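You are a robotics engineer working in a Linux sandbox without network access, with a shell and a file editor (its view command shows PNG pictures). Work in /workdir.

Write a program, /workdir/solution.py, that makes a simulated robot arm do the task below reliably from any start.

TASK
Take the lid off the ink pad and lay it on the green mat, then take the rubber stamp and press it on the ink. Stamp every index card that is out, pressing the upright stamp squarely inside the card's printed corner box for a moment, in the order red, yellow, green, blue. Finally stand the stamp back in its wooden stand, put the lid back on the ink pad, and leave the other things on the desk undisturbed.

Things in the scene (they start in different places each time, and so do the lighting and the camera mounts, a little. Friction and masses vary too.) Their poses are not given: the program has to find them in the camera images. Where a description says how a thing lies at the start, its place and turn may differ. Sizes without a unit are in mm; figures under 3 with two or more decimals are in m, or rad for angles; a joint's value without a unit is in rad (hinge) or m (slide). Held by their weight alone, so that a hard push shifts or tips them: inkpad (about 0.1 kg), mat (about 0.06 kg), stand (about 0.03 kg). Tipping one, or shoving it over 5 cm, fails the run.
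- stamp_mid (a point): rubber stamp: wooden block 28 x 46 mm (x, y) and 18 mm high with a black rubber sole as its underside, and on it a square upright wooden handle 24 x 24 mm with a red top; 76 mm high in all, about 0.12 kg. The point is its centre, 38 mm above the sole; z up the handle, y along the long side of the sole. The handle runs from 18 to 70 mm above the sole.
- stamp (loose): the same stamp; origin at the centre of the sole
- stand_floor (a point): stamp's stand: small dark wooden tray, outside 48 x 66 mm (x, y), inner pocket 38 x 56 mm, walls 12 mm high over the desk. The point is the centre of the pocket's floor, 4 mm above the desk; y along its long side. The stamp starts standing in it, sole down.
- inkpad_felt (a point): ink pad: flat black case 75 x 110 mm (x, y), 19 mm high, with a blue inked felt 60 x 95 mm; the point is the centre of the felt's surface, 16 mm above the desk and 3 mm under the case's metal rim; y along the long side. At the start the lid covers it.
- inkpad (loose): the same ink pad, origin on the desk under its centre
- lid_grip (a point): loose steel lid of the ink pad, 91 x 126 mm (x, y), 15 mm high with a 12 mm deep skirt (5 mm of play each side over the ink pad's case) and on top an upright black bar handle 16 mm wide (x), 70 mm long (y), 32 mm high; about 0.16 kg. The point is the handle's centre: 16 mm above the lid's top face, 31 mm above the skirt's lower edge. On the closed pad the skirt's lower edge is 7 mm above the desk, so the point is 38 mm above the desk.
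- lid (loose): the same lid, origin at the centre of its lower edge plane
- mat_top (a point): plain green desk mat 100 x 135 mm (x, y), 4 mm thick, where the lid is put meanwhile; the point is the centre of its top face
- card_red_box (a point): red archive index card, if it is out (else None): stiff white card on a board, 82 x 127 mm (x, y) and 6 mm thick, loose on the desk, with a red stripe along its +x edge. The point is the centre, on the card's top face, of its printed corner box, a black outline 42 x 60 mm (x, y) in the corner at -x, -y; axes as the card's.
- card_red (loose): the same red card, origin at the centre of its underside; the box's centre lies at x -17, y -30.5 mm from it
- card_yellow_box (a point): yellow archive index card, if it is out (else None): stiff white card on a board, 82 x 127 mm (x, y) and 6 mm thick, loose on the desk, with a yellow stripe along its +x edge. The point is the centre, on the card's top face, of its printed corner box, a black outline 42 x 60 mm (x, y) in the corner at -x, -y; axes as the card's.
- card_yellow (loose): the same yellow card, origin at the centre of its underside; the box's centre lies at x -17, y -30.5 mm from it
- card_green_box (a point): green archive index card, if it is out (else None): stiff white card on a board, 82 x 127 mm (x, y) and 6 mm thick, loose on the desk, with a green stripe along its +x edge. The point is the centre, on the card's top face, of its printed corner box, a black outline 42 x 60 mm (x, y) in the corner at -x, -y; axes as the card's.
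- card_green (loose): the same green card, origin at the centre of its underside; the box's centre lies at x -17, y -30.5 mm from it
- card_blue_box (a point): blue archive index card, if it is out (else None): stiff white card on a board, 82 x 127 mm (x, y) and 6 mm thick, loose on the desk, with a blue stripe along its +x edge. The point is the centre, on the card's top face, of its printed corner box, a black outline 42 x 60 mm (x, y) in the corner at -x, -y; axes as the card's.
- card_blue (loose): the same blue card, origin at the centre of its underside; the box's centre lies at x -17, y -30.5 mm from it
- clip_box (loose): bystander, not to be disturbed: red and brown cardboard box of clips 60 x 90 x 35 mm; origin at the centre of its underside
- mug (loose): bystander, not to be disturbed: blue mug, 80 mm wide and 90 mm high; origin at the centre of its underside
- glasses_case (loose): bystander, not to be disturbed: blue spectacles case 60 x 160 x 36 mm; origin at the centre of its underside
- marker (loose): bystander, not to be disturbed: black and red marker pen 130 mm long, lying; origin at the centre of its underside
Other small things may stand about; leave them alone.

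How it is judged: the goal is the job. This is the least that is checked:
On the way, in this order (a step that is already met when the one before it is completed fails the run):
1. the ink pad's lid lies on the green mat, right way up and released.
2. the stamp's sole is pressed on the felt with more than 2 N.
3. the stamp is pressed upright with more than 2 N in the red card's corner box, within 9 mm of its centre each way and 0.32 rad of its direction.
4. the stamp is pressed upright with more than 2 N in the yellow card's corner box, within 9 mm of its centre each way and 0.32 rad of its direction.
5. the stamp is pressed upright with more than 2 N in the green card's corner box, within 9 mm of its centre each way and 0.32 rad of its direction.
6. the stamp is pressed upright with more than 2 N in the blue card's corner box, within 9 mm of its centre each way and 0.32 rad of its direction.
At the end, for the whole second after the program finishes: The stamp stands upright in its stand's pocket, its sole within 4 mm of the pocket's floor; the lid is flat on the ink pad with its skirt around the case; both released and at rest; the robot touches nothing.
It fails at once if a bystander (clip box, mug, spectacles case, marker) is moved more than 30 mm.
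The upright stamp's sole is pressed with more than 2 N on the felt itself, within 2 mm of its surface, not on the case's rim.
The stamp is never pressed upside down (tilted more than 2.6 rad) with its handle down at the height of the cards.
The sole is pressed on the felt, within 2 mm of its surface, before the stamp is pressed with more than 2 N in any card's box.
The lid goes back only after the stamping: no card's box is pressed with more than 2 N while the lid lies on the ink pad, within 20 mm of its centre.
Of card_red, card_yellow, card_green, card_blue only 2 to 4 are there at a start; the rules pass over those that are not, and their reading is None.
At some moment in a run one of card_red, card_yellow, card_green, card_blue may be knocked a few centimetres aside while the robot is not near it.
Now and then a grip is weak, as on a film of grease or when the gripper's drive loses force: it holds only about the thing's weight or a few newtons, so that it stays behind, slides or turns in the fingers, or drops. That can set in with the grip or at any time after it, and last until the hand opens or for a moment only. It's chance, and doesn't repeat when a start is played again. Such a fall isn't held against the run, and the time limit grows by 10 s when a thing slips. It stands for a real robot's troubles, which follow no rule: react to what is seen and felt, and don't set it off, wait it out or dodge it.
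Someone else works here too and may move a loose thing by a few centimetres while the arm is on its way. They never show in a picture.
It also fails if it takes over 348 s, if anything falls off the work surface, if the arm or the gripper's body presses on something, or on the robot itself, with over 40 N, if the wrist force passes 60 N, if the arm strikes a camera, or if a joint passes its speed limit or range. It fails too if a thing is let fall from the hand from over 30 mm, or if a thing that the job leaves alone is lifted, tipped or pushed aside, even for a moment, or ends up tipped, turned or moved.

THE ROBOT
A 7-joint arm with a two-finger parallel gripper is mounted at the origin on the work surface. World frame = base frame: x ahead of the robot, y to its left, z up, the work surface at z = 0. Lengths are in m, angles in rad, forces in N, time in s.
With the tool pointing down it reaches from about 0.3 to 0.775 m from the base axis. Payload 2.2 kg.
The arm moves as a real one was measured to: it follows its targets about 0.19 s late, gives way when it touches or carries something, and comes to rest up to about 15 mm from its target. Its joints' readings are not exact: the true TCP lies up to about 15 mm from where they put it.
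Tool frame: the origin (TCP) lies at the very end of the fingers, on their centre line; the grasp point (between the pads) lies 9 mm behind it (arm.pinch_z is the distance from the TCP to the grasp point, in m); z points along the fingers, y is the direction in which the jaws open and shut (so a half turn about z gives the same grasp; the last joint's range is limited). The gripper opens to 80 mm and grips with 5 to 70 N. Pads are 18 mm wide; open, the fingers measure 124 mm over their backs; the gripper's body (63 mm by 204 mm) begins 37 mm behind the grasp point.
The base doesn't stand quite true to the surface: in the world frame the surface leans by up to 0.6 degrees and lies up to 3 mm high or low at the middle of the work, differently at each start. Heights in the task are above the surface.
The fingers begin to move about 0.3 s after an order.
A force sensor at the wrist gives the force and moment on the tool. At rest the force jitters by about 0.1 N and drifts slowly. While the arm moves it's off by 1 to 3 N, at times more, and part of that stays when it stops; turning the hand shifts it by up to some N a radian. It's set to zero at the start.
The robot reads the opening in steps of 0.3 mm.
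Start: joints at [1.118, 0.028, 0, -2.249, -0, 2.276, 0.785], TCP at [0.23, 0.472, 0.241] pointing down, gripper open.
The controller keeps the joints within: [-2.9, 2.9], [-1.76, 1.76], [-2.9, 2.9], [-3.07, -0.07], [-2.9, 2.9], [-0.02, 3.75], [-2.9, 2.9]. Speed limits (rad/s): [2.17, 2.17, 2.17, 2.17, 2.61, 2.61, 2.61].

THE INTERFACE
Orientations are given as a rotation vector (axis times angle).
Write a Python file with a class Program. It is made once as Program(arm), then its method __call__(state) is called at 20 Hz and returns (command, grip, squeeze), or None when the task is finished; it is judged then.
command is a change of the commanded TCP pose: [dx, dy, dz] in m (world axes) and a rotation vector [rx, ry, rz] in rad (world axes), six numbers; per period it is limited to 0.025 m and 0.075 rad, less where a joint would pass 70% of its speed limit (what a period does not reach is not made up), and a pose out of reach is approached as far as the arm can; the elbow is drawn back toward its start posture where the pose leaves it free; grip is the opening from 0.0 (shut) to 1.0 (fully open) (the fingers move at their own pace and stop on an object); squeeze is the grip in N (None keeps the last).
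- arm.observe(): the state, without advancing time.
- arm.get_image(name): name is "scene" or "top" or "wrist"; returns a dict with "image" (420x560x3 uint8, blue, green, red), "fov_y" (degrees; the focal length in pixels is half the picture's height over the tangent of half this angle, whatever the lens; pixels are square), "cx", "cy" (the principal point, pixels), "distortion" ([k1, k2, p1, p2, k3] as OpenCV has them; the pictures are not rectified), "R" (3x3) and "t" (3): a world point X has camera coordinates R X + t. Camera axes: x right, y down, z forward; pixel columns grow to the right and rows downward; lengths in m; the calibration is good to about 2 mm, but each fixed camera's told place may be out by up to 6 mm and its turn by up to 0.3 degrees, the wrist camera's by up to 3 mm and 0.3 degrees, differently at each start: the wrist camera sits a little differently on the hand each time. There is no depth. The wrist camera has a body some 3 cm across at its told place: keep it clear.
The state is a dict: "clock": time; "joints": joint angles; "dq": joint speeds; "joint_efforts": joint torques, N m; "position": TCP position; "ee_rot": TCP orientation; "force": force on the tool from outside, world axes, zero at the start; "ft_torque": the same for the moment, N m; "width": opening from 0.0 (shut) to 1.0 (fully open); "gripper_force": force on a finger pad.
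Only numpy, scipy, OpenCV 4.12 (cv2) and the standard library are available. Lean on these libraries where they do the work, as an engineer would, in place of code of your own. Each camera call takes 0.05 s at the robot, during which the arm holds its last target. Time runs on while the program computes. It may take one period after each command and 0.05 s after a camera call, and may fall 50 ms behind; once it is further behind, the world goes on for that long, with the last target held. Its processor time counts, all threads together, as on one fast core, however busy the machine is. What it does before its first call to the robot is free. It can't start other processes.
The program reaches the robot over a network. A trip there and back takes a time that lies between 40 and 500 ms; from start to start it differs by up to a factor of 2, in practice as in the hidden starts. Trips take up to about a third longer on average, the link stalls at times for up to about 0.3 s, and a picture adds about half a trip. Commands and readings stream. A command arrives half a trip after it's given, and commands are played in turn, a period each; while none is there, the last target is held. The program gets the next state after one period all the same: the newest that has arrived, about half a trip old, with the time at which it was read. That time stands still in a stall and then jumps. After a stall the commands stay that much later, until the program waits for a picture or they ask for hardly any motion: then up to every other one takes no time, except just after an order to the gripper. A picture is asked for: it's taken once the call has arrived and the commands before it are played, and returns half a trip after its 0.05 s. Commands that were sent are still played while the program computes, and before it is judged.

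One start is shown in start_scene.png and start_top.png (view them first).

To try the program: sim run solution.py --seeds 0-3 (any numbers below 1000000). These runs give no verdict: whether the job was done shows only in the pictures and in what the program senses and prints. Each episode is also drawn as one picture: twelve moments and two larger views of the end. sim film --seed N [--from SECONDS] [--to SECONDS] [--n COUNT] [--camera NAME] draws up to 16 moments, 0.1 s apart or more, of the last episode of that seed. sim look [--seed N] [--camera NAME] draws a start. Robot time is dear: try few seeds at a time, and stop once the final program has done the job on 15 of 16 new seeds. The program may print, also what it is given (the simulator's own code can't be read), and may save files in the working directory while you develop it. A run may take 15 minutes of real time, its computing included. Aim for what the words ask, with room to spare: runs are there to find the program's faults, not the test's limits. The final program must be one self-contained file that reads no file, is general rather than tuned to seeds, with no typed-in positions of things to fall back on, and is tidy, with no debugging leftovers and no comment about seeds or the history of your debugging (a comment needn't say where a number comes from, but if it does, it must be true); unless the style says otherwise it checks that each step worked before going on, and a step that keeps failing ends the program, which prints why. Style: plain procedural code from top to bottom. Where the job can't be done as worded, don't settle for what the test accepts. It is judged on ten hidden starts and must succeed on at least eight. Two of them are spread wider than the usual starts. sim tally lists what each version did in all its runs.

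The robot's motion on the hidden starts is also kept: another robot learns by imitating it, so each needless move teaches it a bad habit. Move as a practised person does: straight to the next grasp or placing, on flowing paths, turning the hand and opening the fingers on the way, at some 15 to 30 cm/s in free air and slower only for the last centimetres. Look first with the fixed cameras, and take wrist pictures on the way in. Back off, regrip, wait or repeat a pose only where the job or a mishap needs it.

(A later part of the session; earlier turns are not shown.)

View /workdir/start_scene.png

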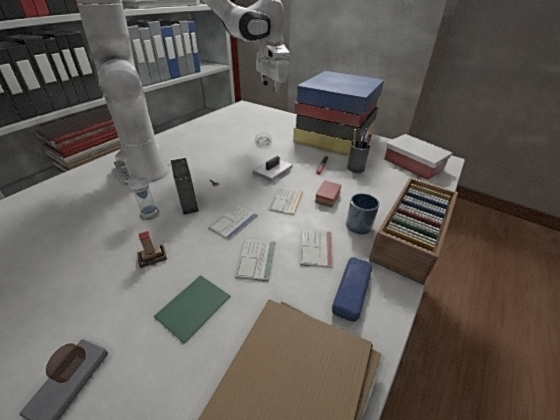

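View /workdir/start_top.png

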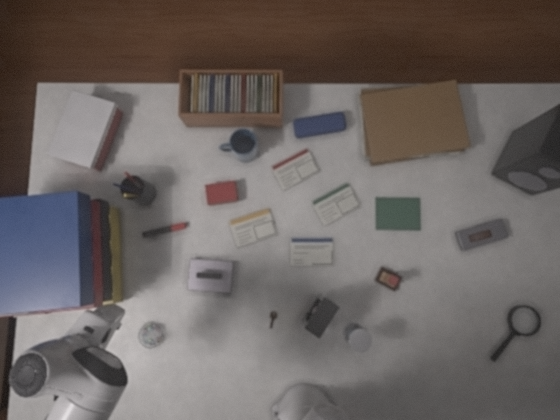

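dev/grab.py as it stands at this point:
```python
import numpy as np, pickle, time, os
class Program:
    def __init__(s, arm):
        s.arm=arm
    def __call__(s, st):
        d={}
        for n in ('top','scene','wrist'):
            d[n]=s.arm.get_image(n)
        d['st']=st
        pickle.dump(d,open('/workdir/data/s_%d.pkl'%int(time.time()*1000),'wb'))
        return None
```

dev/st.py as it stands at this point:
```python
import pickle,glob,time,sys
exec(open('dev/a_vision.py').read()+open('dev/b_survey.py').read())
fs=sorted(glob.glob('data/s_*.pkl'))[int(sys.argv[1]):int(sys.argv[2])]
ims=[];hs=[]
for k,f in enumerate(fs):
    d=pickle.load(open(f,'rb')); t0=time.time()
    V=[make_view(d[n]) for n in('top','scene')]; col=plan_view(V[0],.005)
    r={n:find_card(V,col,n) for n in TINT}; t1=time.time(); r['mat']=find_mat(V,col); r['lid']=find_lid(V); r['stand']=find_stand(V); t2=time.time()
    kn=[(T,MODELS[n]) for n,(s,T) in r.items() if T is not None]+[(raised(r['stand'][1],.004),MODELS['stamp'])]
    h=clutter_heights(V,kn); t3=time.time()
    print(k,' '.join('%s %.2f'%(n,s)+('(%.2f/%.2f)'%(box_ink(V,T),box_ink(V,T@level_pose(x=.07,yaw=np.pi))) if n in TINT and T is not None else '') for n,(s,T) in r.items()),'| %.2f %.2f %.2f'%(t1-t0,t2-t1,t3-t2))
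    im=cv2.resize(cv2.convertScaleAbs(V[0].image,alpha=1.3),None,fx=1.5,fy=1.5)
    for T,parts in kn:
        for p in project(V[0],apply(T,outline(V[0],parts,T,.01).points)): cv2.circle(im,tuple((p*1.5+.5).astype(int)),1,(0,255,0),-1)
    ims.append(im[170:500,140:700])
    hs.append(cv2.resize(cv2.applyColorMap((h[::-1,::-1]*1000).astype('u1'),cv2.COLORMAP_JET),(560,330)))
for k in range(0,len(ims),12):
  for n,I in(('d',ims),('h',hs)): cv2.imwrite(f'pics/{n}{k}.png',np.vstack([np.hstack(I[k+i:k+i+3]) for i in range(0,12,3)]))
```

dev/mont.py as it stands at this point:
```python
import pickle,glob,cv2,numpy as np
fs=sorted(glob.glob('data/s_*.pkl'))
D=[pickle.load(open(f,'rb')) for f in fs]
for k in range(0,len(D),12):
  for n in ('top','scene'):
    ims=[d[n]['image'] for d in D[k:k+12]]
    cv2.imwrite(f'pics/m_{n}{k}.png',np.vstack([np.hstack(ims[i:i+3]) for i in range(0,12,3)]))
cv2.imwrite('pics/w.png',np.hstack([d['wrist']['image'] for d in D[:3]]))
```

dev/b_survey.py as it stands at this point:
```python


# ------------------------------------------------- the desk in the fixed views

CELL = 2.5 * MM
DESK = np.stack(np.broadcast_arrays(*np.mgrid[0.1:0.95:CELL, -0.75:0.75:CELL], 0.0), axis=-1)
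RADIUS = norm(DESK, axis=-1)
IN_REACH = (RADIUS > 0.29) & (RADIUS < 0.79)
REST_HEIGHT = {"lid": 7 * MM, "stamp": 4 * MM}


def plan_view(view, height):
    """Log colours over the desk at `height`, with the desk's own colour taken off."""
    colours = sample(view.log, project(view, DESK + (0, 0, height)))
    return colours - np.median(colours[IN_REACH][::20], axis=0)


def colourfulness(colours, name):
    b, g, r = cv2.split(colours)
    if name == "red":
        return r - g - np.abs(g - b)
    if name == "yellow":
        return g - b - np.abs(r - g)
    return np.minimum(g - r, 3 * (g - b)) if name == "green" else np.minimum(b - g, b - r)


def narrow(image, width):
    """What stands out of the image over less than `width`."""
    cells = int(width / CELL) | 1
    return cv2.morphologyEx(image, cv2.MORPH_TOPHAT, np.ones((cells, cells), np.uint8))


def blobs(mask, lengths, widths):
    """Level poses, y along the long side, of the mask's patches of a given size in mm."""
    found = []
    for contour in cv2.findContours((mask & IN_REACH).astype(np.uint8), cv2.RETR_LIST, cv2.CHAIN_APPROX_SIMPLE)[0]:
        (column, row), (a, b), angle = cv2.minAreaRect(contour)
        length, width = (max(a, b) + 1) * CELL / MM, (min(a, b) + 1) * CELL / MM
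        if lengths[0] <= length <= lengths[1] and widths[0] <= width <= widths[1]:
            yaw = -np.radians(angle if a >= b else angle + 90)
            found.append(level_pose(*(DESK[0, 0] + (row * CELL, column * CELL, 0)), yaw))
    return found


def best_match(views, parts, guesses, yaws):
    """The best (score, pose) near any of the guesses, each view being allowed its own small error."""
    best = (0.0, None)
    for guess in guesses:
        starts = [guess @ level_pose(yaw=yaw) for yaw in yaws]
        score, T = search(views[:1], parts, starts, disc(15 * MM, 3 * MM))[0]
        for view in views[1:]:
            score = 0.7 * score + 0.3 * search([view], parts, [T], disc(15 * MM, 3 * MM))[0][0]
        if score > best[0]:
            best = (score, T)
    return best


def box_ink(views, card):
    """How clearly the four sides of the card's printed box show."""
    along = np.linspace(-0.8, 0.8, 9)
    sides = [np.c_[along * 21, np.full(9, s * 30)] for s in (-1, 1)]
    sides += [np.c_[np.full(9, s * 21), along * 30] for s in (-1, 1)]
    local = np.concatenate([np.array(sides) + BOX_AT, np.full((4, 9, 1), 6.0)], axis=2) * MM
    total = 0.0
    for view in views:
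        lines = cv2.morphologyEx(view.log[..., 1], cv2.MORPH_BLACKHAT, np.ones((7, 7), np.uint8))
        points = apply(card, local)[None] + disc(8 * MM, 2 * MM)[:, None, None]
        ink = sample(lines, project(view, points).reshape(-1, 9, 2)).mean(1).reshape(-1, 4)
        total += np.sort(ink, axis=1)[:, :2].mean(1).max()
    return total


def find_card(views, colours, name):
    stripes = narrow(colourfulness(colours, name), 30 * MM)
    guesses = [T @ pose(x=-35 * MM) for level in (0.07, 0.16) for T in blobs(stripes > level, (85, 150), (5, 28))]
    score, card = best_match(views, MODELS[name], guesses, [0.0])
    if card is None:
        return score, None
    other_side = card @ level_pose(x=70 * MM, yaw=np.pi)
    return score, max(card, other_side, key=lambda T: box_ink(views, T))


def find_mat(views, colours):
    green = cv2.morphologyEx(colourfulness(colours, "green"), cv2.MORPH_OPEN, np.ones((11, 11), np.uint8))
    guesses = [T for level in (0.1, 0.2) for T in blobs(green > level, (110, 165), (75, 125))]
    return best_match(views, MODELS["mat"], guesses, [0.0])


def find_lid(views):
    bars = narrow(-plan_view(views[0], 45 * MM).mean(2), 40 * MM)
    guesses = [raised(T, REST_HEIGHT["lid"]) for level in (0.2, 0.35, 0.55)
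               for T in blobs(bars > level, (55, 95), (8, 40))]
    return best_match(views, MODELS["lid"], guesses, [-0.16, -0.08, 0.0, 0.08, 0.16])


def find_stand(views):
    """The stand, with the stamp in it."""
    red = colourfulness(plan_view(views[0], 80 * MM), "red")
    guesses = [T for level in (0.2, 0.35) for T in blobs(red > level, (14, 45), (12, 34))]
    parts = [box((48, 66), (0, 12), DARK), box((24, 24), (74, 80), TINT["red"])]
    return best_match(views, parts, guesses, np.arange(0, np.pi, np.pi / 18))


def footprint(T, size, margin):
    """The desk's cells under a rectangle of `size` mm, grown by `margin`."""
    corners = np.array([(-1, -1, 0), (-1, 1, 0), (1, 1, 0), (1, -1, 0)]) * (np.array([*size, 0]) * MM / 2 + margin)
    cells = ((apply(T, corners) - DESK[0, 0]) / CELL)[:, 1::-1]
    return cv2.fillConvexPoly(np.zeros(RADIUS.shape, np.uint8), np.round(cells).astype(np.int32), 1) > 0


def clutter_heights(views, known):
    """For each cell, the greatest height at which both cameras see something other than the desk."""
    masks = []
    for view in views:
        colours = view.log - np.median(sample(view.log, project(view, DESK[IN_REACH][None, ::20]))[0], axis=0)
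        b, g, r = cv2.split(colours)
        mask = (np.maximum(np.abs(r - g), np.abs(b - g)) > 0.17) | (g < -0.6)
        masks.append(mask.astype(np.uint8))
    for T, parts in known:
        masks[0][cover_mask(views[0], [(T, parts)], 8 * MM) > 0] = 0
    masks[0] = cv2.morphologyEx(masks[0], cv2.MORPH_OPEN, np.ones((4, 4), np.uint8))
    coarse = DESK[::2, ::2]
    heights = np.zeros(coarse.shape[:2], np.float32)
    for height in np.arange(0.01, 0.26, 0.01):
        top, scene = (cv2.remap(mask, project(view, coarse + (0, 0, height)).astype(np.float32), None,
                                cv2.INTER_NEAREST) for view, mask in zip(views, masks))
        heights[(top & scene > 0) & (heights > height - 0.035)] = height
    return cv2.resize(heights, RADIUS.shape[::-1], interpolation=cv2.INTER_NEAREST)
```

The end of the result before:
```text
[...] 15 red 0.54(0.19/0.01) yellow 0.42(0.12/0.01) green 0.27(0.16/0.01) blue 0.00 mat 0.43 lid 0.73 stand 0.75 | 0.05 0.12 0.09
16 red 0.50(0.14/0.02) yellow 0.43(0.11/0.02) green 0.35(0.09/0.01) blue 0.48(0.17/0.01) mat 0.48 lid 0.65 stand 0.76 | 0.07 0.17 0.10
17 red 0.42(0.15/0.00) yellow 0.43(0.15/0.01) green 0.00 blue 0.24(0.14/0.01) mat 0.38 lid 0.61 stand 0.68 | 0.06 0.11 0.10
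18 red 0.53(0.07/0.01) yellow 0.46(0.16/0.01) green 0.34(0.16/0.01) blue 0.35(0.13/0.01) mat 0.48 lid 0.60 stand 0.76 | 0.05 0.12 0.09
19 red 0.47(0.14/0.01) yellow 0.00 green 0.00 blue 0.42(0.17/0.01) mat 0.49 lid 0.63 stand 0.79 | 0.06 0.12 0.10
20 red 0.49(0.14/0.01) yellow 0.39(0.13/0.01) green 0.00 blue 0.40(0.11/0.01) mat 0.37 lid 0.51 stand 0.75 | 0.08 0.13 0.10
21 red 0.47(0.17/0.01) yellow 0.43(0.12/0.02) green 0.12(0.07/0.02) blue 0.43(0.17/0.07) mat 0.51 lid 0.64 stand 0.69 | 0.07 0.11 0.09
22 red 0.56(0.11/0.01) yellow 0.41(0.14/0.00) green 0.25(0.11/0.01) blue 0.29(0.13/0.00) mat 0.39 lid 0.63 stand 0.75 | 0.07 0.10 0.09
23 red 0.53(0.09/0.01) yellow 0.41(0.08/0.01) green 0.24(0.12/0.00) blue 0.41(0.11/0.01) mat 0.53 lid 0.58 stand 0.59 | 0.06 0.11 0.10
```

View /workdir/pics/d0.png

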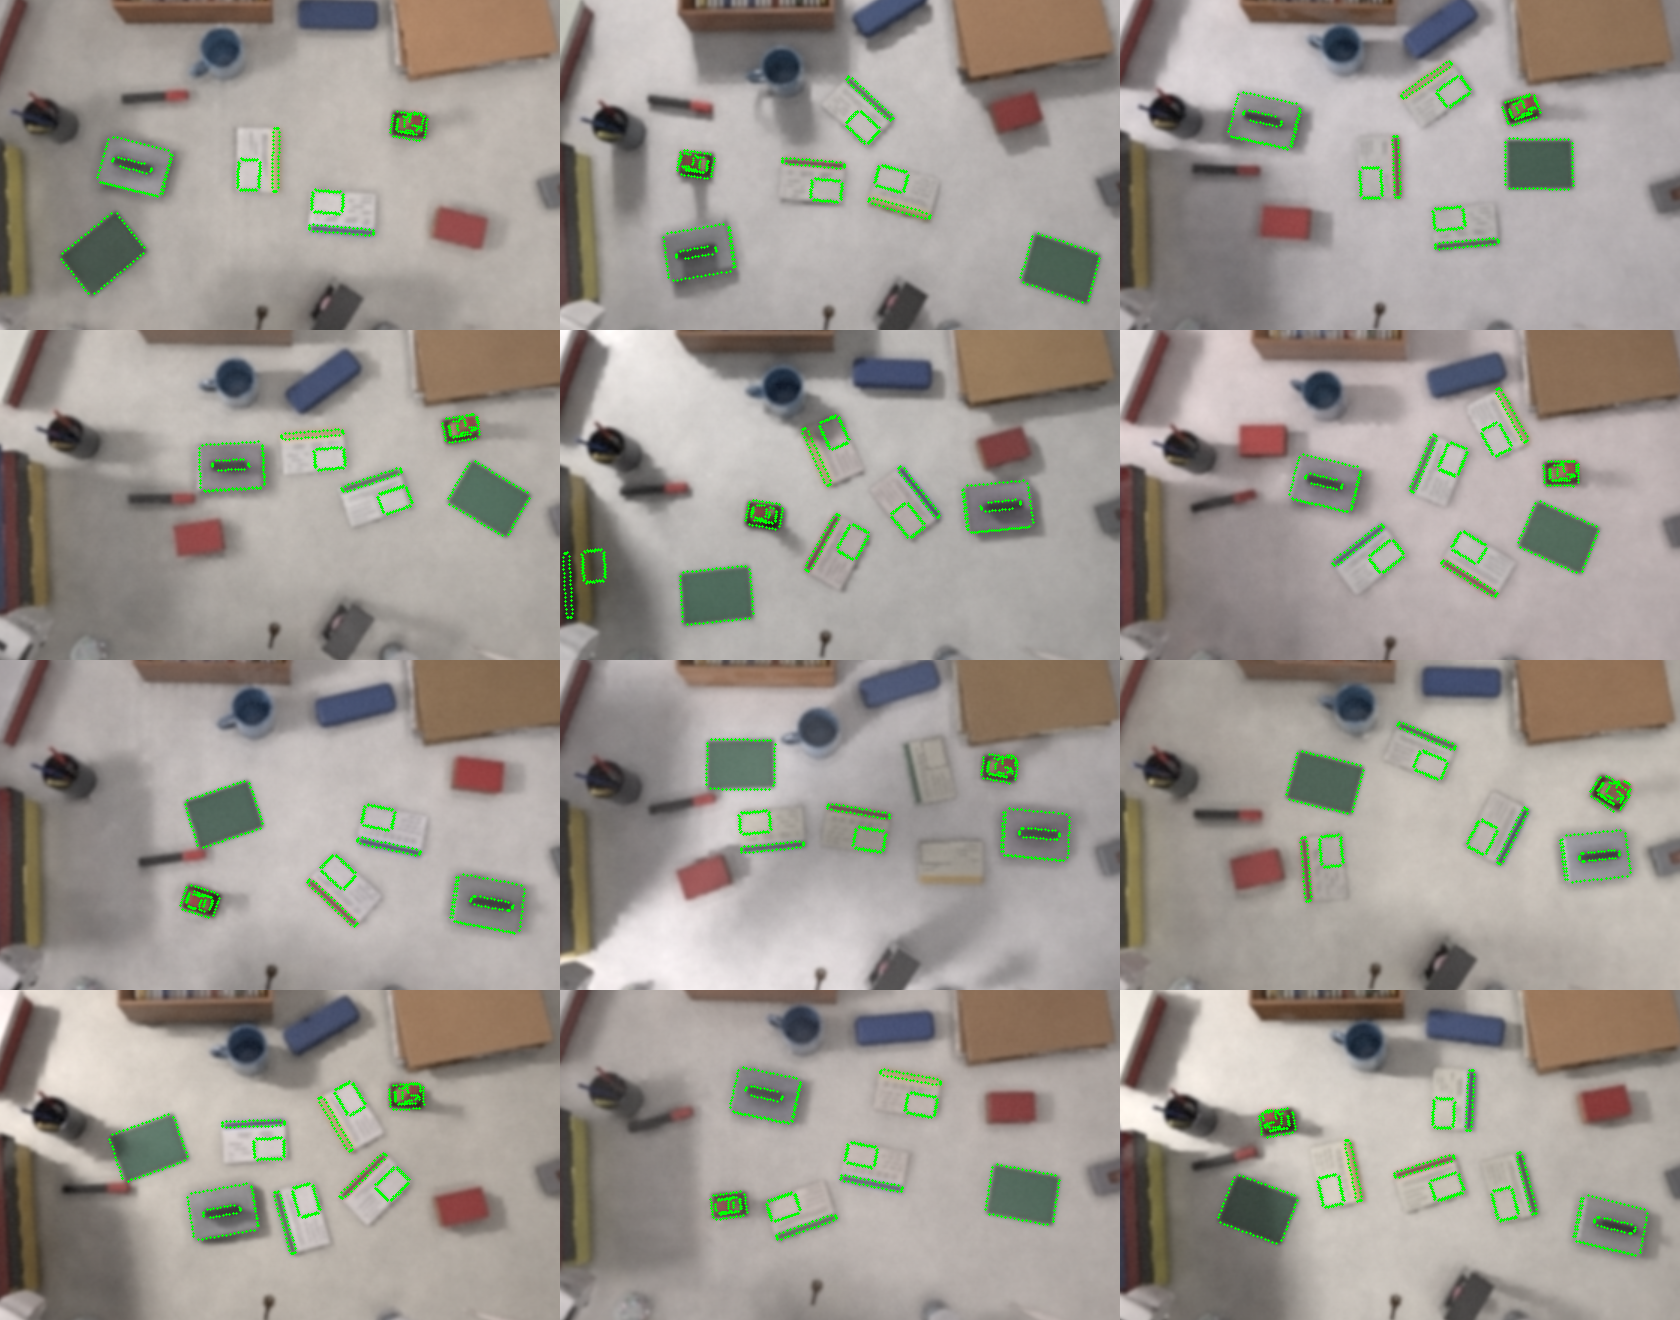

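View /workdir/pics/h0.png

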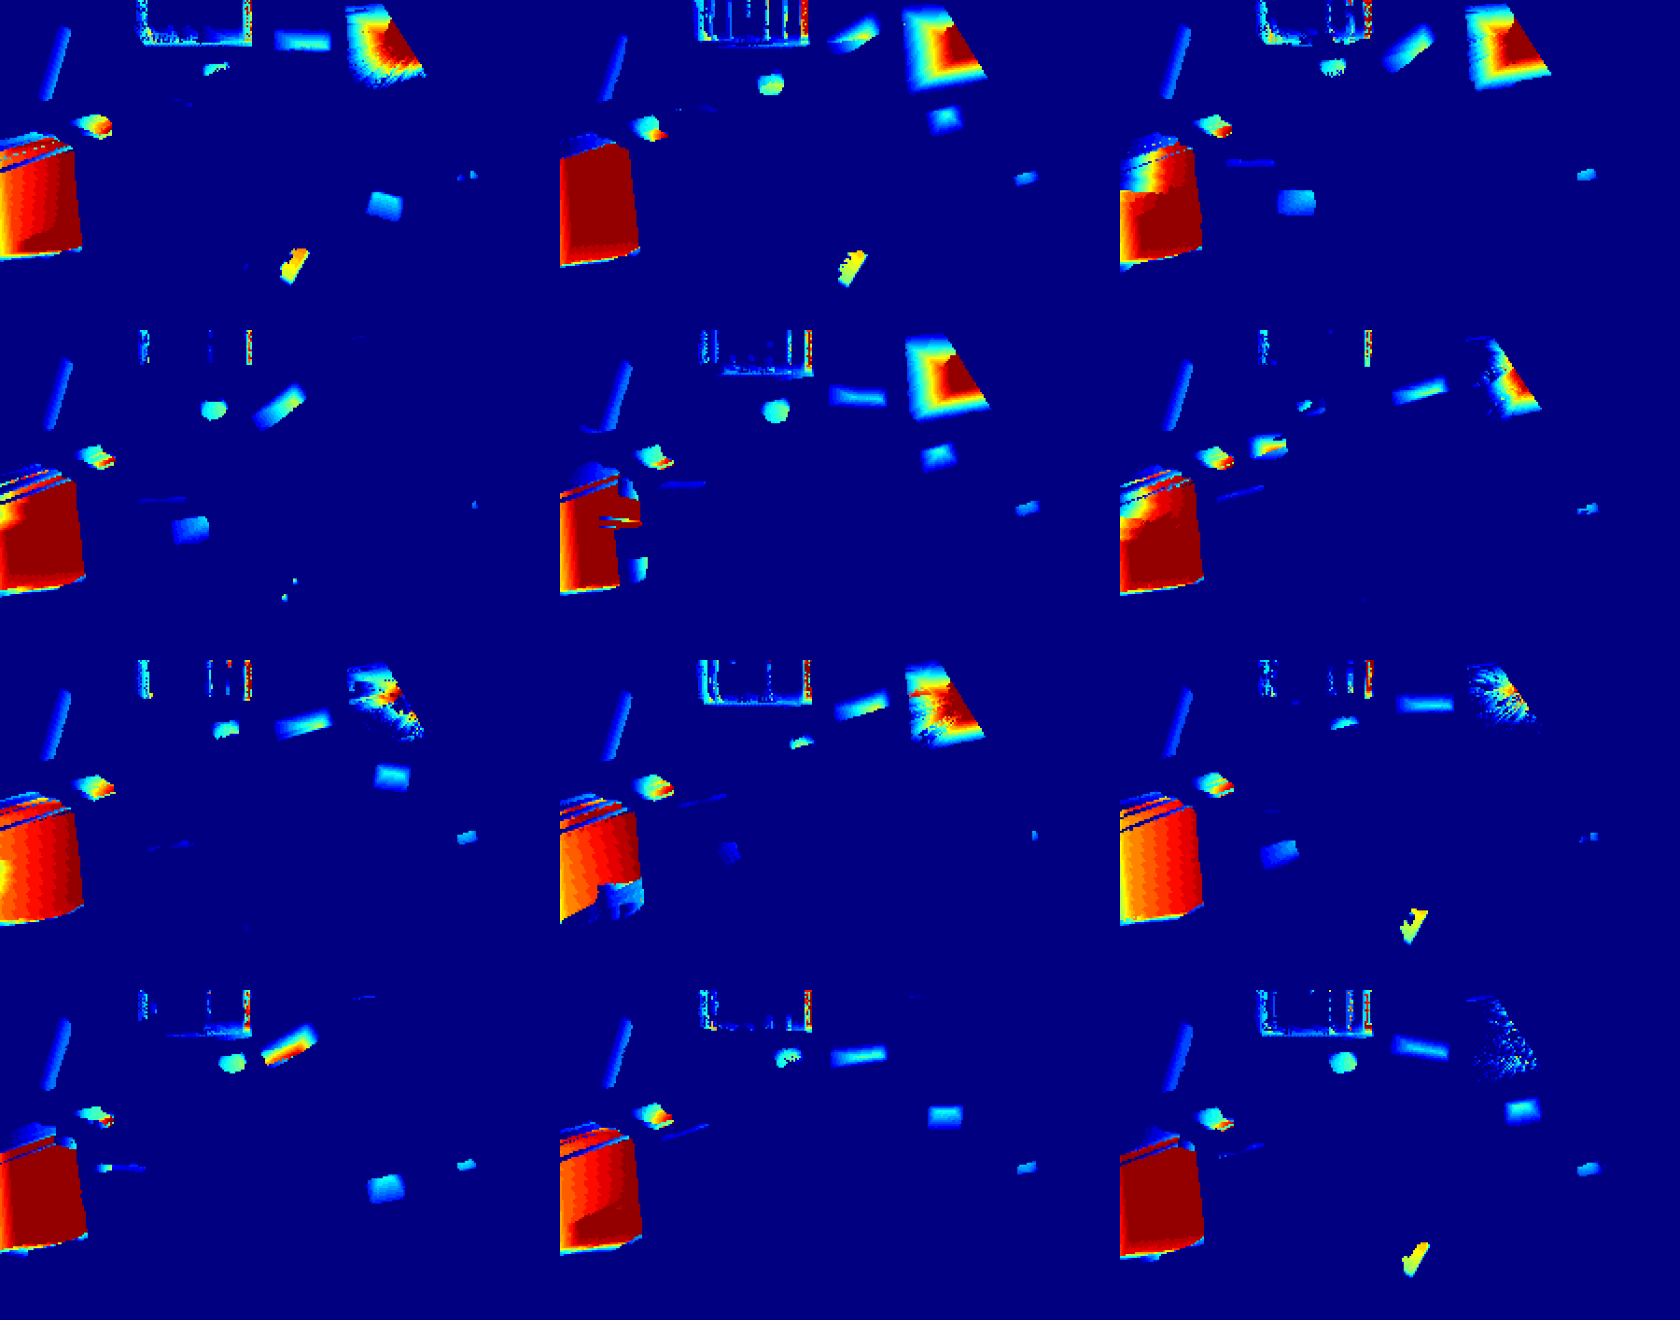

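```bash
cd /workdir; cat > dev/st2.py <<'E'
import pickle,glob,time,sys
exec(open('dev/a_vision.py').read()+open('dev/b_survey.py').read())
np.set_printoptions(linewidth=200,suppress=True,precision=2)
fs=sorted(glob.glob('data/s_*.pkl'))
out={n:[] for n in TINT}
rows=[]
for k,f in enumerate(fs):
    d=pickle.load(open(f,'rb'))
    V=[make_view(d[n]) for n in('top','scene')]; col=plan_view(V[0],.005)
    if k in(7,17,21):
        c=col[60:280,80:520][::-1,::-1]; ch=c-c.mean(2,keepdims=True)
        rows.append(cv2.resize(np.hstack([np.clip(170+c*200,0,255),np.clip(128+ch*900,0,255)]).astype('u1'),None,fx=2,fy=2))
    for n in TINT:
        s,T=find_card(V,col,n)
        if T is None: continue
        pts=np.array([[[x,y,6] for y in range(-50,51,5)] for x in(35,21,49)])*MM
        o=[]
        for v in V:
            T2=search([v],MODELS[n],[T],disc(.012,.002))[0][1]
            c=sample(v.log,project(v,apply(T2,pts))).mean(1); o+=[c[0]-(c[1]+c[2])/2]
        out[n].append((k,*o))
for n in out:
    print(n)
    for r in out[n]: print('  ',*r)
cv2.imwrite('pics/c.png',np.vstack(rows))
E
python3 dev/st2.py
```

View /workdir/pics/c.png

```text
red
   1 [-0.59 -0.59 -0.39] [-0.68 -0.67 -0.48]
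   2 [-0.61 -0.61 -0.32] [-0.58 -0.57 -0.36]
   4 [-0.61 -0.61 -0.39] [-0.78 -0.78 -0.54]
   5 [-0.56 -0.55 -0.29] [-0.46 -0.46 -0.32]
   6 [-0.59 -0.6  -0.32] [-0.43 -0.42 -0.31]
   7 [-0.52 -0.52 -0.36] [-0.18 -0.19 -0.12]
   8 [-0.53 -0.53 -0.28] [-0.24 -0.23 -0.19]
   9 [-0.61 -0.61 -0.36] [-0.86 -0.87 -0.45]
   11 [-0.66 -0.65 -0.4 ] [-0.76 -0.75 -0.45]
   14 [-0.71 -0.71 -0.44] [-0.58 -0.58 -0.39]
   15 [-0.51 -0.51 -0.3 ] [-0.83 -0.82 -0.39]
   16 [-0.63 -0.63 -0.39] [-0.69 -0.67 -0.48]
   17 [-0.58 -0.58 -0.37] [-0.33 -0.33 -0.19]
   18 [-0.64 -0.65 -0.4 ] [-0.72 -0.71 -0.47]
   19 [-0.56 -0.55 -0.35] [-0.72 -0.71 -0.44]
   20 [-0.56 -0.57 -0.33] [-0.55 -0.56 -0.3 ]
   21 [-0.57 -0.56 -0.36] [-0.62 -0.61 -0.43]
   22 [-0.6  -0.61 -0.32] [-0.52 -0.52 -0.24]
   23 [-0.62 -0.62 -0.36] [-0.53 -0.52 -0.31]
yellow
   0 [-0.28 -0.07 -0.01] [-0.19 -0.09 -0.06]
   1 [-0.32 -0.09 -0.04] [-0.25 -0.12 -0.09]
   2 [-0.34 -0.17 -0.07] [-0.31 -0.15 -0.05]
   3 [-0.31 -0.15 -0.05] [-0.25 -0.11 -0.02]
   4 [-0.31 -0.1  -0.05] [-0.2  -0.1  -0.07]
   5 [-0.34 -0.16 -0.09] [-0.2  -0.02  0.05]
   9 [-0.3  -0.13 -0.04] [-0.29 -0.14 -0.07]
   10 [-0.23 -0.05 -0.  ] [-0.16  0.01  0.05]
   11 [-0.35 -0.15 -0.06] [-0.32 -0.23 -0.18]
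   12 [-0.3  -0.14 -0.07] [-0.41 -0.22 -0.15]
   13 [-0.28 -0.07  0.01] [-0.21 -0.1  -0.06]
   15 [-0.27 -0.1  -0.05] [-0.33 -0.14 -0.08]
   16 [-0.27 -0.09 -0.02] [-0.17 -0.08 -0.04]
   17 [-0.31 -0.14 -0.06] [-0.3  -0.15 -0.08]
   18 [-0.29 -0.07 -0.02] [-0.18  0.    0.05]
   20 [-0.27 -0.11 -0.05] [-0.28 -0.14 -0.08]
   21 [-0.32 -0.16 -0.08] [-0.34 -0.2  -0.12]
   22 [-0.34 -0.16 -0.06] [-0.22 -0.14 -0.09]
   23 [-0.32 -0.12 -0.05] [-0.24 -0.18 -0.16]
green
   1 [-0.49 -0.44 -0.52] [-0.51 -0.45 -0.55]
   2 [-0.56 -0.51 -0.6 ] [-0.64 -0.59 -0.67]
   3 [-0.5  -0.45 -0.54] [-0.52 -0.46 -0.58]
   4 [-0.02 -0.14 -0.28] [0.02 0.02 0.03]
   5 [-0.5  -0.45 -0.53] [-0.48 -0.44 -0.51]
   8 [-0.53 -0.48 -0.56] [-0.29 -0.27 -0.32]
   9 [-0.5  -0.46 -0.55] [-0.47 -0.44 -0.49]
   10 [-0.44 -0.4  -0.48] [-0.42 -0.39 -0.44]
   11 [-0.57 -0.53 -0.61] [-0.57 -0.51 -0.64]
   12 [-0.42 -0.38 -0.46] [-0.53 -0.46 -0.59]
   13 [ 0.1   0.06 -0.08] [0.04 0.05 0.06]
   14 [-0.58 -0.54 -0.61] [-0.39 -0.37 -0.4 ]
   15 [-0.43 -0.39 -0.46] [-0.51 -0.45 -0.57]
   16 [-0.51 -0.45 -0.55] [-0.56 -0.49 -0.63]
   18 [-0.43 -0.38 -0.49] [-0.38 -0.32 -0.44]
   21 [-0.   -0.06 -0.18] [0.01 0.01 0.01]
   22 [-0.54 -0.49 -0.57] [-0.32 -0.29 -0.34]
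   23 [-0.43 -0.39 -0.48] [-0.01 -0.01 -0.03]
blue
   0 [-0.35 -0.51 -0.58] [-0.34 -0.43 -0.47]
   4 [-0.4  -0.56 -0.62] [-0.41 -0.57 -0.64]
   5 [-0.36 -0.49 -0.56] [-0.42 -0.54 -0.59]
   6 [-0.4  -0.56 -0.62] [-0.44 -0.57 -0.63]
   7 [-0.38 -0.48 -0.51] [-0.11 -0.14 -0.14]
   8 [-0.44 -0.59 -0.64] [-0.42 -0.6  -0.67]
   9 [-0.41 -0.55 -0.6 ] [-0.44 -0.58 -0.65]
   10 [-0.31 -0.44 -0.49] [-0.32 -0.41 -0.45]
   11 [-0.42 -0.58 -0.65] [-0.33 -0.53 -0.62]
   12 [-0.36 -0.49 -0.53] [-0.48 -0.7  -0.81]
   13 [-0.45 -0.58 -0.62] [-0.57 -0.75 -0.85]
   16 [-0.35 -0.52 -0.58] [-0.43 -0.64 -0.73]
   17 [-0.37 -0.47 -0.51] [-0.28 -0.31 -0.32]
   18 [-0.45 -0.6  -0.65] [-0.45 -0.51 -0.52]
   19 [-0.37 -0.49 -0.55] [-0.52 -0.73 -0.84]
   20 [-0.46 -0.62 -0.68] [-0.44 -0.52 -0.55]
   21 [-0.37 -0.51 -0.56] [-0.47 -0.64 -0.71]
   22 [-0.43 -0.56 -0.61] [-0.09 -0.11 -0.12]
   23 [-0.39 -0.54 -0.6 ] [-0.27 -0.38 -0.43]
```

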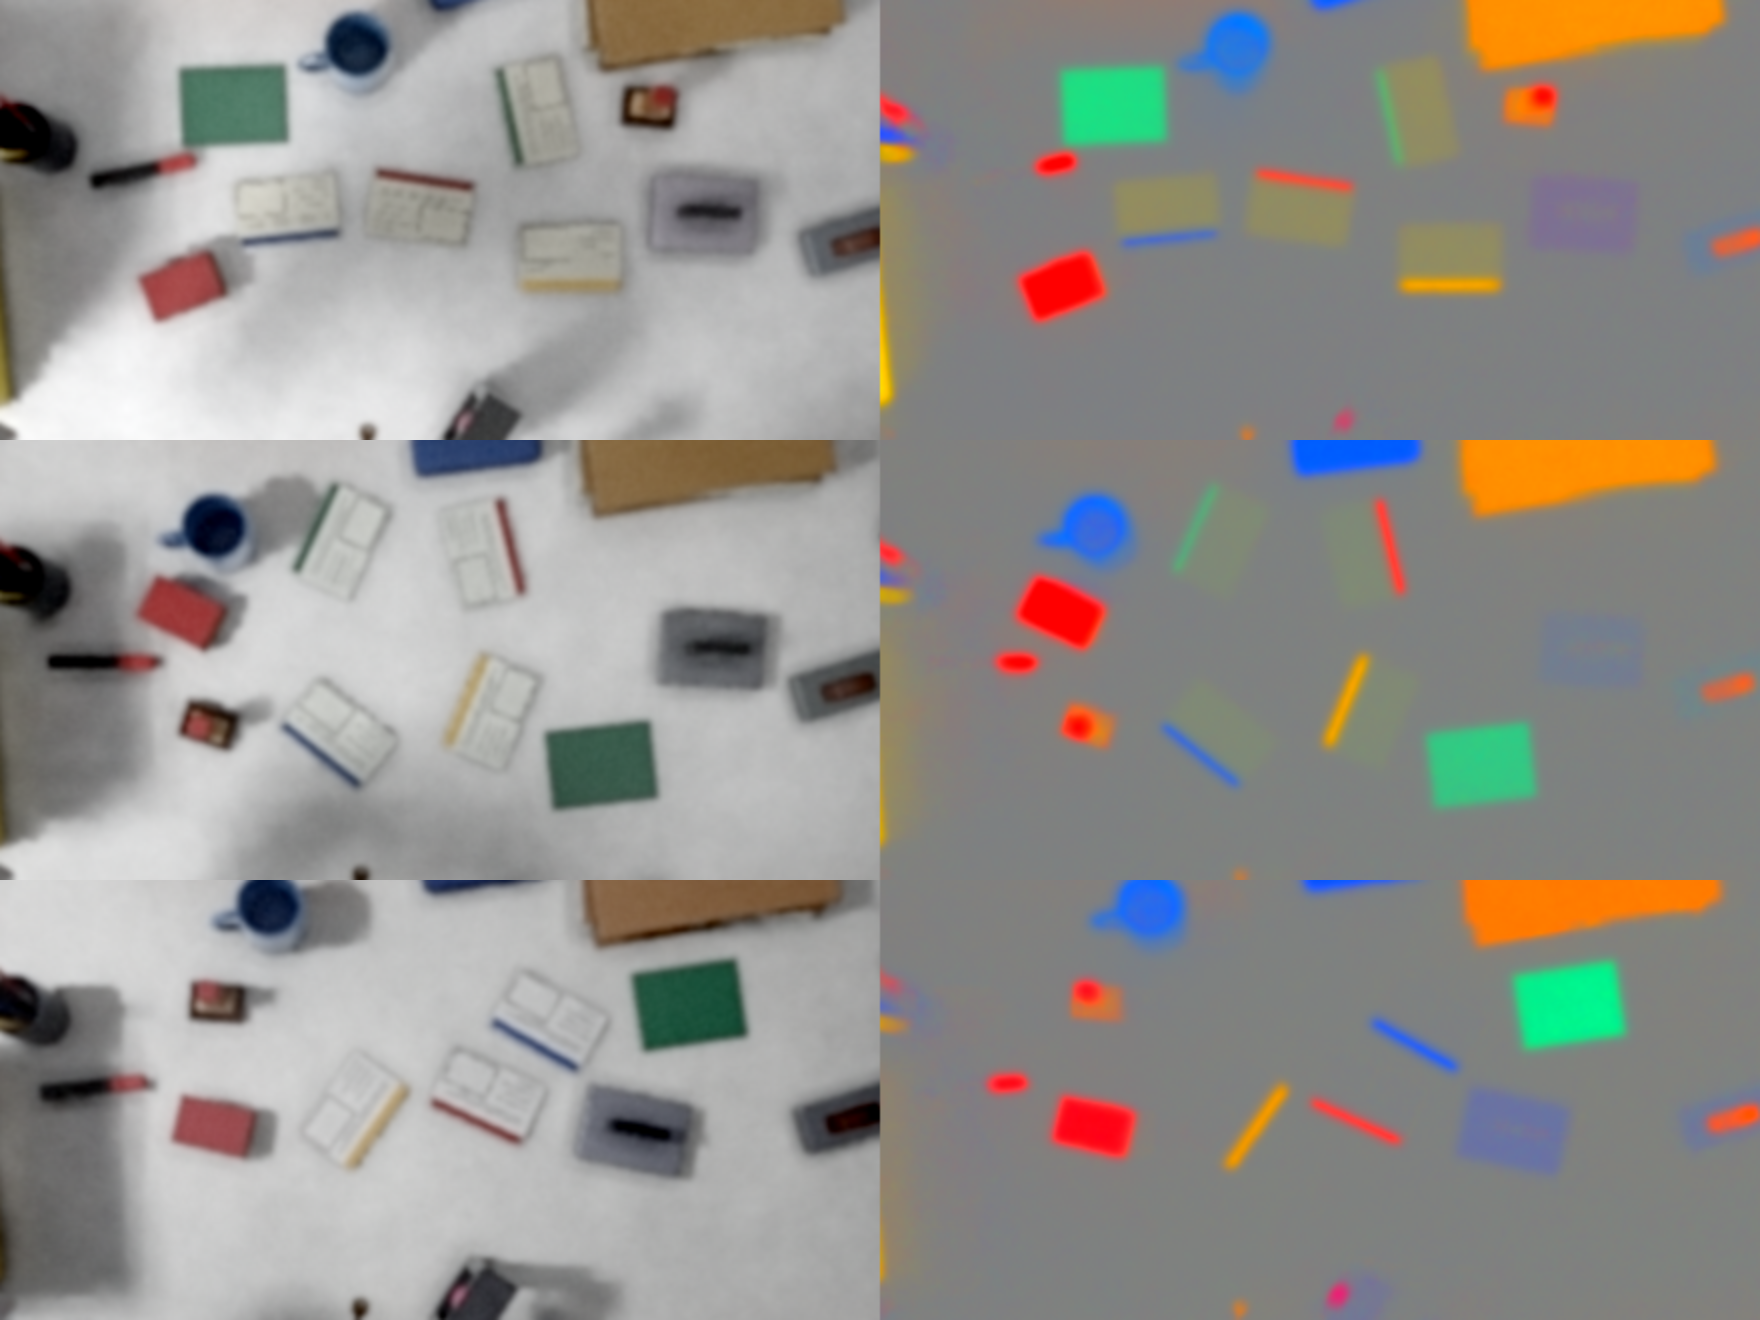

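```bash
cd /workdir; python3 - <<'E'
s=open('dev/b_survey.py').read()
def rep(a,b):
    global s
    assert a in s,a
    s=s.replace(a,b)
a=s.index('def colourfulness');b=s.index('def narrow')
s=s[:a]+'''def tinge(colours, name):
    """How far log colours lean toward a stripe's hue, 1 being the stripe's usual strength."""
    hue = np.array(STRIPE_HUE[name], np.float32)
    return colours @ hue / (hue @ hue)


'''+s[b:]
rep('REST_HEIGHT =','''STRIPE_HUE = {"red": (-0.075, -0.075, 0.15), "yellow": (-0.14, 0.035, 0.105),
              "green": (-0.005, 0.05, -0.045), "blue": (0.115, -0.03, -0.085)}
REST_HEIGHT =''')
a=s.index('def find_card');b=s.index('def find_mat')
s=s[:a]+'''def stripe_colour(view, card):
    """The colour of the card's stripe and its strength where it is weakest."""
    local = np.array([[(x, y, 6) for y in np.linspace(-50, 50, 12)] for x in (35, 20, 50)]) * MM
    stripe, *sides = sample(view.log, project(view, apply(card, local))).reshape(3, 3, 4, 3).mean(2)
    change = stripe - np.array(sides)
    name = max(STRIPE_HUE, key=lambda name: tinge(change.mean((0, 1)), name) * norm(STRIPE_HUE[name]))
    return name, tinge(change.mean(0), name).min() * (change[..., 0].mean(1).max() < -0.05)


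def find_cards(views, colours):
    """The cards that are out, by colour."""
    plain = cv2.medianBlur((np.ptp(colours, axis=2) < 0.15).astype(np.uint8), 21) > 0
    dark = narrow(-colours[..., 0], 30 * MM)
    masks = [dark > 0.2, dark > 0.35]
    for name in STRIPE_HUE:
        stripes = narrow(tinge(colours, name), 30 * MM)
        masks += [(stripes > level) & (dark > 0.08) for level in (0.3, 0.55)]
    cards, merits, tried = {}, {}, []
    for guess in (T for mask in masks for T in blobs(mask & plain, (95, 145), (5, 28))):
        if any(norm(guess[:2, 3] - other[:2, 3]) < 6 * MM for other in tried):
            continue
        tried.append(guess)
        _, card = best_match(views[:1], [box((12, 123), (6, 6), (-1, 0, 0), at=(35, 0))],
                             [guess @ pose(x=-35 * MM)], [-0.04, 0.0, 0.04])
        name, strength = stripe_colour(views[0], card)
        if strength < 0.35:
            continue
        ways = [card, card @ level_pose(x=70 * MM, yaw=np.pi)]
        inks = [box_ink(views, way) for way in ways]
        merit = min(strength, 1) * max(inks)
        if max(inks) > 0.03 and merit > merits.get(name, 0):
            cards[name], merits[name] = ways[np.argmax(inks)], merit
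            DBG[name]=(round(float(strength),2),np.round(inks,2).tolist())
    return cards
DBG={}


'''+s[b:]
rep('''cv2.morphologyEx(colourfulness(colours, "green"), cv2.MORPH_OPEN, np.ones((11, 11), np.uint8))''','''np.minimum(colours[..., 1] - colours[..., 2], 3 * (colours[..., 1] - colours[..., 0]))
    green = cv2.morphologyEx(green, cv2.MORPH_OPEN, np.ones((11, 11), np.uint8))''')
rep('for level in (0.1, 0.2) for T in blobs(green','for level in (0.06, 0.12, 0.2) for T in blobs(green')
rep('''    red = colourfulness(plan_view(views[0], 80 * MM), "red")
''','''    b, g, r = cv2.split(plan_view(views[0], 80 * MM))
    red = r - g - np.abs(g - b)
''')
rep('for level in (0.2, 0.35) for T in blobs(red','for level in (0.15, 0.25, 0.35) for T in blobs(red')
rep('''        b, g, r = cv2.split(colours)
        mask = (np.maximum(np.abs(r - g), np.abs(b - g)) > 0.17) | (g < -0.6)
''','''        darker = cv2.morphologyEx(colours[..., 1], cv2.MORPH_BLACKHAT, np.ones((41, 41), np.uint8))
        mask = (np.ptp(colours, axis=2) > 0.11) | (darker > 0.5)
''')
rep('''    coarse = DESK''','''    masks[1] = cv2.morphologyEx(masks[1], cv2.MORPH_CLOSE, np.ones((5, 5), np.uint8))
    coarse = DESK''')
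rep('''        heights[(top & scene > 0) & (heights > height - 0.035)] = height
''','''        heights[(top > 0) & ((scene > 0) | (height < 0.025)) & (heights > height - 0.035)] = height
''')
open('dev/b_survey.py','w').write(s)
s=open('dev/st.py').read()
rep("r={n:find_card(V,col,n) for n in TINT}","DBG.clear();r={n:(0,T) for n,T in find_cards(V,col).items()}")
a=s.index("    print(k,");b=s.index("    im=cv2.resize")
s=s[:a]+"    print(k,DBG,' '.join('%s %.2f'%(n,s) for n,(s,T) in r.items() if s),'| %.2f %.2f %.2f'%(t1-t0,t2-t1,t3-t2))\n"+s[b:]
open('dev/st.py','w').write(s)
E
sim run dev/grab.py --seeds 24-59 | tail -1; OMP_NUM_THREADS=1 python3 dev/st.py 0 60
```

View /workdir/pics/h0.png

```text
36 run
0 {'yellow': (0.81, [0.07000000029802322, 0.009999999776482582]), 'blue': (1.1, [0.0, 0.07000000029802322])} mat 0.36 lid 0.68 stand 0.75 | 0.14 0.22 0.16
1 {'red': (0.87, [0.12999999523162842, 0.009999999776482582]), 'yellow': (1.04, [0.009999999776482582, 0.11999999731779099]), 'green': (0.85, [0.11999999731779099, 0.009999999776482582])} mat 0.50 lid 0.59 stand 0.80 | 0.13 0.19 0.20
2 {'yellow': (1.09, [0.009999999776482582, 0.15000000596046448]), 'red': (1.22, [0.07999999821186066, 0.009999999776482582]), 'green': (0.86, [0.14000000059604645, 0.009999999776482582])} mat 0.46 lid 0.65 stand 0.78 | 0.11 0.28 0.21
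3 {'yellow': (1.01, [0.07000000029802322, 0.12999999523162842]), 'green': (0.93, [0.029999999329447746, 0.1599999964237213])} mat 0.50 lid 0.60 stand 0.77 | 0.10 0.20 0.17
4 {'red': (0.98, [0.05000000074505806, 0.18000000715255737]), 'blue': (1.13, [0.14000000059604645, 0.009999999776482582]), 'yellow': (1.08, [0.009999999776482582, 0.17000000178813934])} mat 0.55 lid 0.64 stand 0.77 | 0.10 0.21 0.21
5 {'yellow': (0.99, [0.14000000059604645, 0.029999999329447746]), 'green': (0.88, [0.009999999776482582, 0.15000000596046448]), 'blue': (0.98, [0.009999999776482582, 0.11999999731779099]), 'red': (1.14, [0.009999999776482582, 0.11999999731779099])} mat 0.52 lid 0.61 stand 0.79 | 0.13 0.23 0.18
6 {'blue': (1.05, [0.009999999776482582, 0.17000000178813934]), 'red': (1.24, [0.0, 0.14000000059604645])} mat 0.39 lid 0.59 stand 0.77 | 0.11 0.20 0.20
7 {'green': (0.68, [0.009999999776482582, 0.15000000596046448]), 'red': (0.73, [0.14000000059604645, 0.009999999776482582]), 'blue': (0.61, [0.09000000357627869, 0.009999999776482582]), 'yellow': (0.92, [0.11999999731779099, 0.009999999776482582])} mat 0.39 lid 0.53 stand 0.71 | 0.14 0.20 0.20
8 {'green': (0.8, [0.15000000596046448, 0.0]), 'blue': (0.91, [0.14000000059604645, 0.009999999776482582]), 'red': (1.08, [0.009999999776482582, 0.11999999731779099])} mat 0.37 lid 0.61 stand 0.78 | 0.13 0.30 0.20
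9 {'blue': (0.98, [0.009999999776482582, 0.10999999940395355]), 'yellow': (1.07, [0.009999999776482582, 0.11999999731779099]), 'red': (1.07, [0.009999999776482582, 0.14000000059604645]), 'green': (0.72, [0.009999999776482582, 0.10999999940395355])} mat 0.50 lid 0.68 stand 0.78 | 0.13 0.26 0.21
10 {'yellow': (0.94, [0.15000000596046448, 0.009999999776482582]), 'blue': (0.94, [0.009999999776482582, 0.11999999731779099]), 'green': (0.77, [0.10000000149011612, 0.0])} mat 0.44 lid 0.58 stand 0.67 | 0.11 0.30 0.23
11 {'blue': (1.13, [0.15000000596046448, 0.009999999776482582]), 'red': (1.13, [0.009999999776482582, 0.15000000596046448]), 'yellow': (1.07, [0.10000000149011612, 0.009999999776482582]), 'green': (0.78, [0.17000000178813934, 0.009999999776482582])} mat 0.40 lid 0.62 stand 0.74 | 0.25 0.33 0.26
12 {'green': (0.82, [0.15000000596046448, 0.0]), 'blue': (0.77, [0.1599999964237213, 0.009999999776482582]), 'yellow': (0.76, [0.14000000059604645, 0.009999999776482582])} mat 0.46 lid 0.61 stand 0.67 | 0.11 0.37 0.22
13 {'blue': (0.88, [0.009999999776482582, 0.11999999731779099]), 'yellow': (0.89, [0.07000000029802322, 0.009999999776482582]), 'red': (0.59, [0.029999999329447746, 0.029999999329447746])} mat 0.47 lid 0.59 stand 0.78 | 0.11 0.27 0.20
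14 {'red': (1.11, [0.1599999964237213, 0.009999999776482582]), 'green': (0.75, [0.14000000059604645, 0.009999999776482582])} mat 0.42 lid 0.68 stand 0.74 | 0.10 0.31 0.24
15 {'green': (0.69, [0.1599999964237213, 0.009999999776482582]), 'red': (0.96, [0.009999999776482582, 0.18000000715255737]), 'yellow': (0.92, [0.009999999776482582, 0.11999999731779099])} mat 0.43 lid 0.73 stand 0.75 | 0.11 0.25 0.19
16 {'yellow': (1.03, [0.10000000149011612, 0.019999999552965164]), 'green': (1.0, [0.07000000029802322, 0.009999999776482582]), 'red': (1.05, [0.009999999776482582, 0.14000000059604645]), 'blue': (1.16, [0.009999999776482582, 0.1599999964237213])} mat 0.47 lid 0.65 stand 0.76 | 0.13 0.32 0.22
17 {'green': (0.67, [0.009999999776482582, 0.12999999523162842]), 'red': (0.87, [0.15000000596046448, 0.0]), 'yellow': (1.0, [0.009999999776482582, 0.1599999964237213]), 'blue': (0.7, [0.009999999776482582, 0.14000000059604645])} mat 0.37 lid 0.61 stand 0.69 | 0.17 0.30 0.23
18 {'green': (1.13, [0.1599999964237213, 0.009999999776482582]), 'red': (1.08, [0.07000000029802322, 0.009999999776482582]), 'yellow': (0.99, [0.1599999964237213, 0.009999999776482582]), 'blue': (1.0, [0.009999999776482582, 0.12999999523162842])} mat 0.48 lid 0.60 stand 0.77 | 0.11 0.27 0.18
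Traceback (most recent call last):
  File "/workdir/dev/st.py", line 8, in <module>
    DBG.clear();r={n:(0,T) for n,T in find_cards(V,col).items()}; t1=time.time(); r['mat']=find_mat(V,col); r['lid']=find_lid(V); r['stand']=find_stand(V); t2=time.time()
                                      ~~~~~~~~~~^^^^^^^
  File "<string>", line 385, in find_cards
  File "<string>", line 364, in stripe_colour
  File "<string>", line 59, in apply
TypeError: 'NoneType' object is not subscriptable
```

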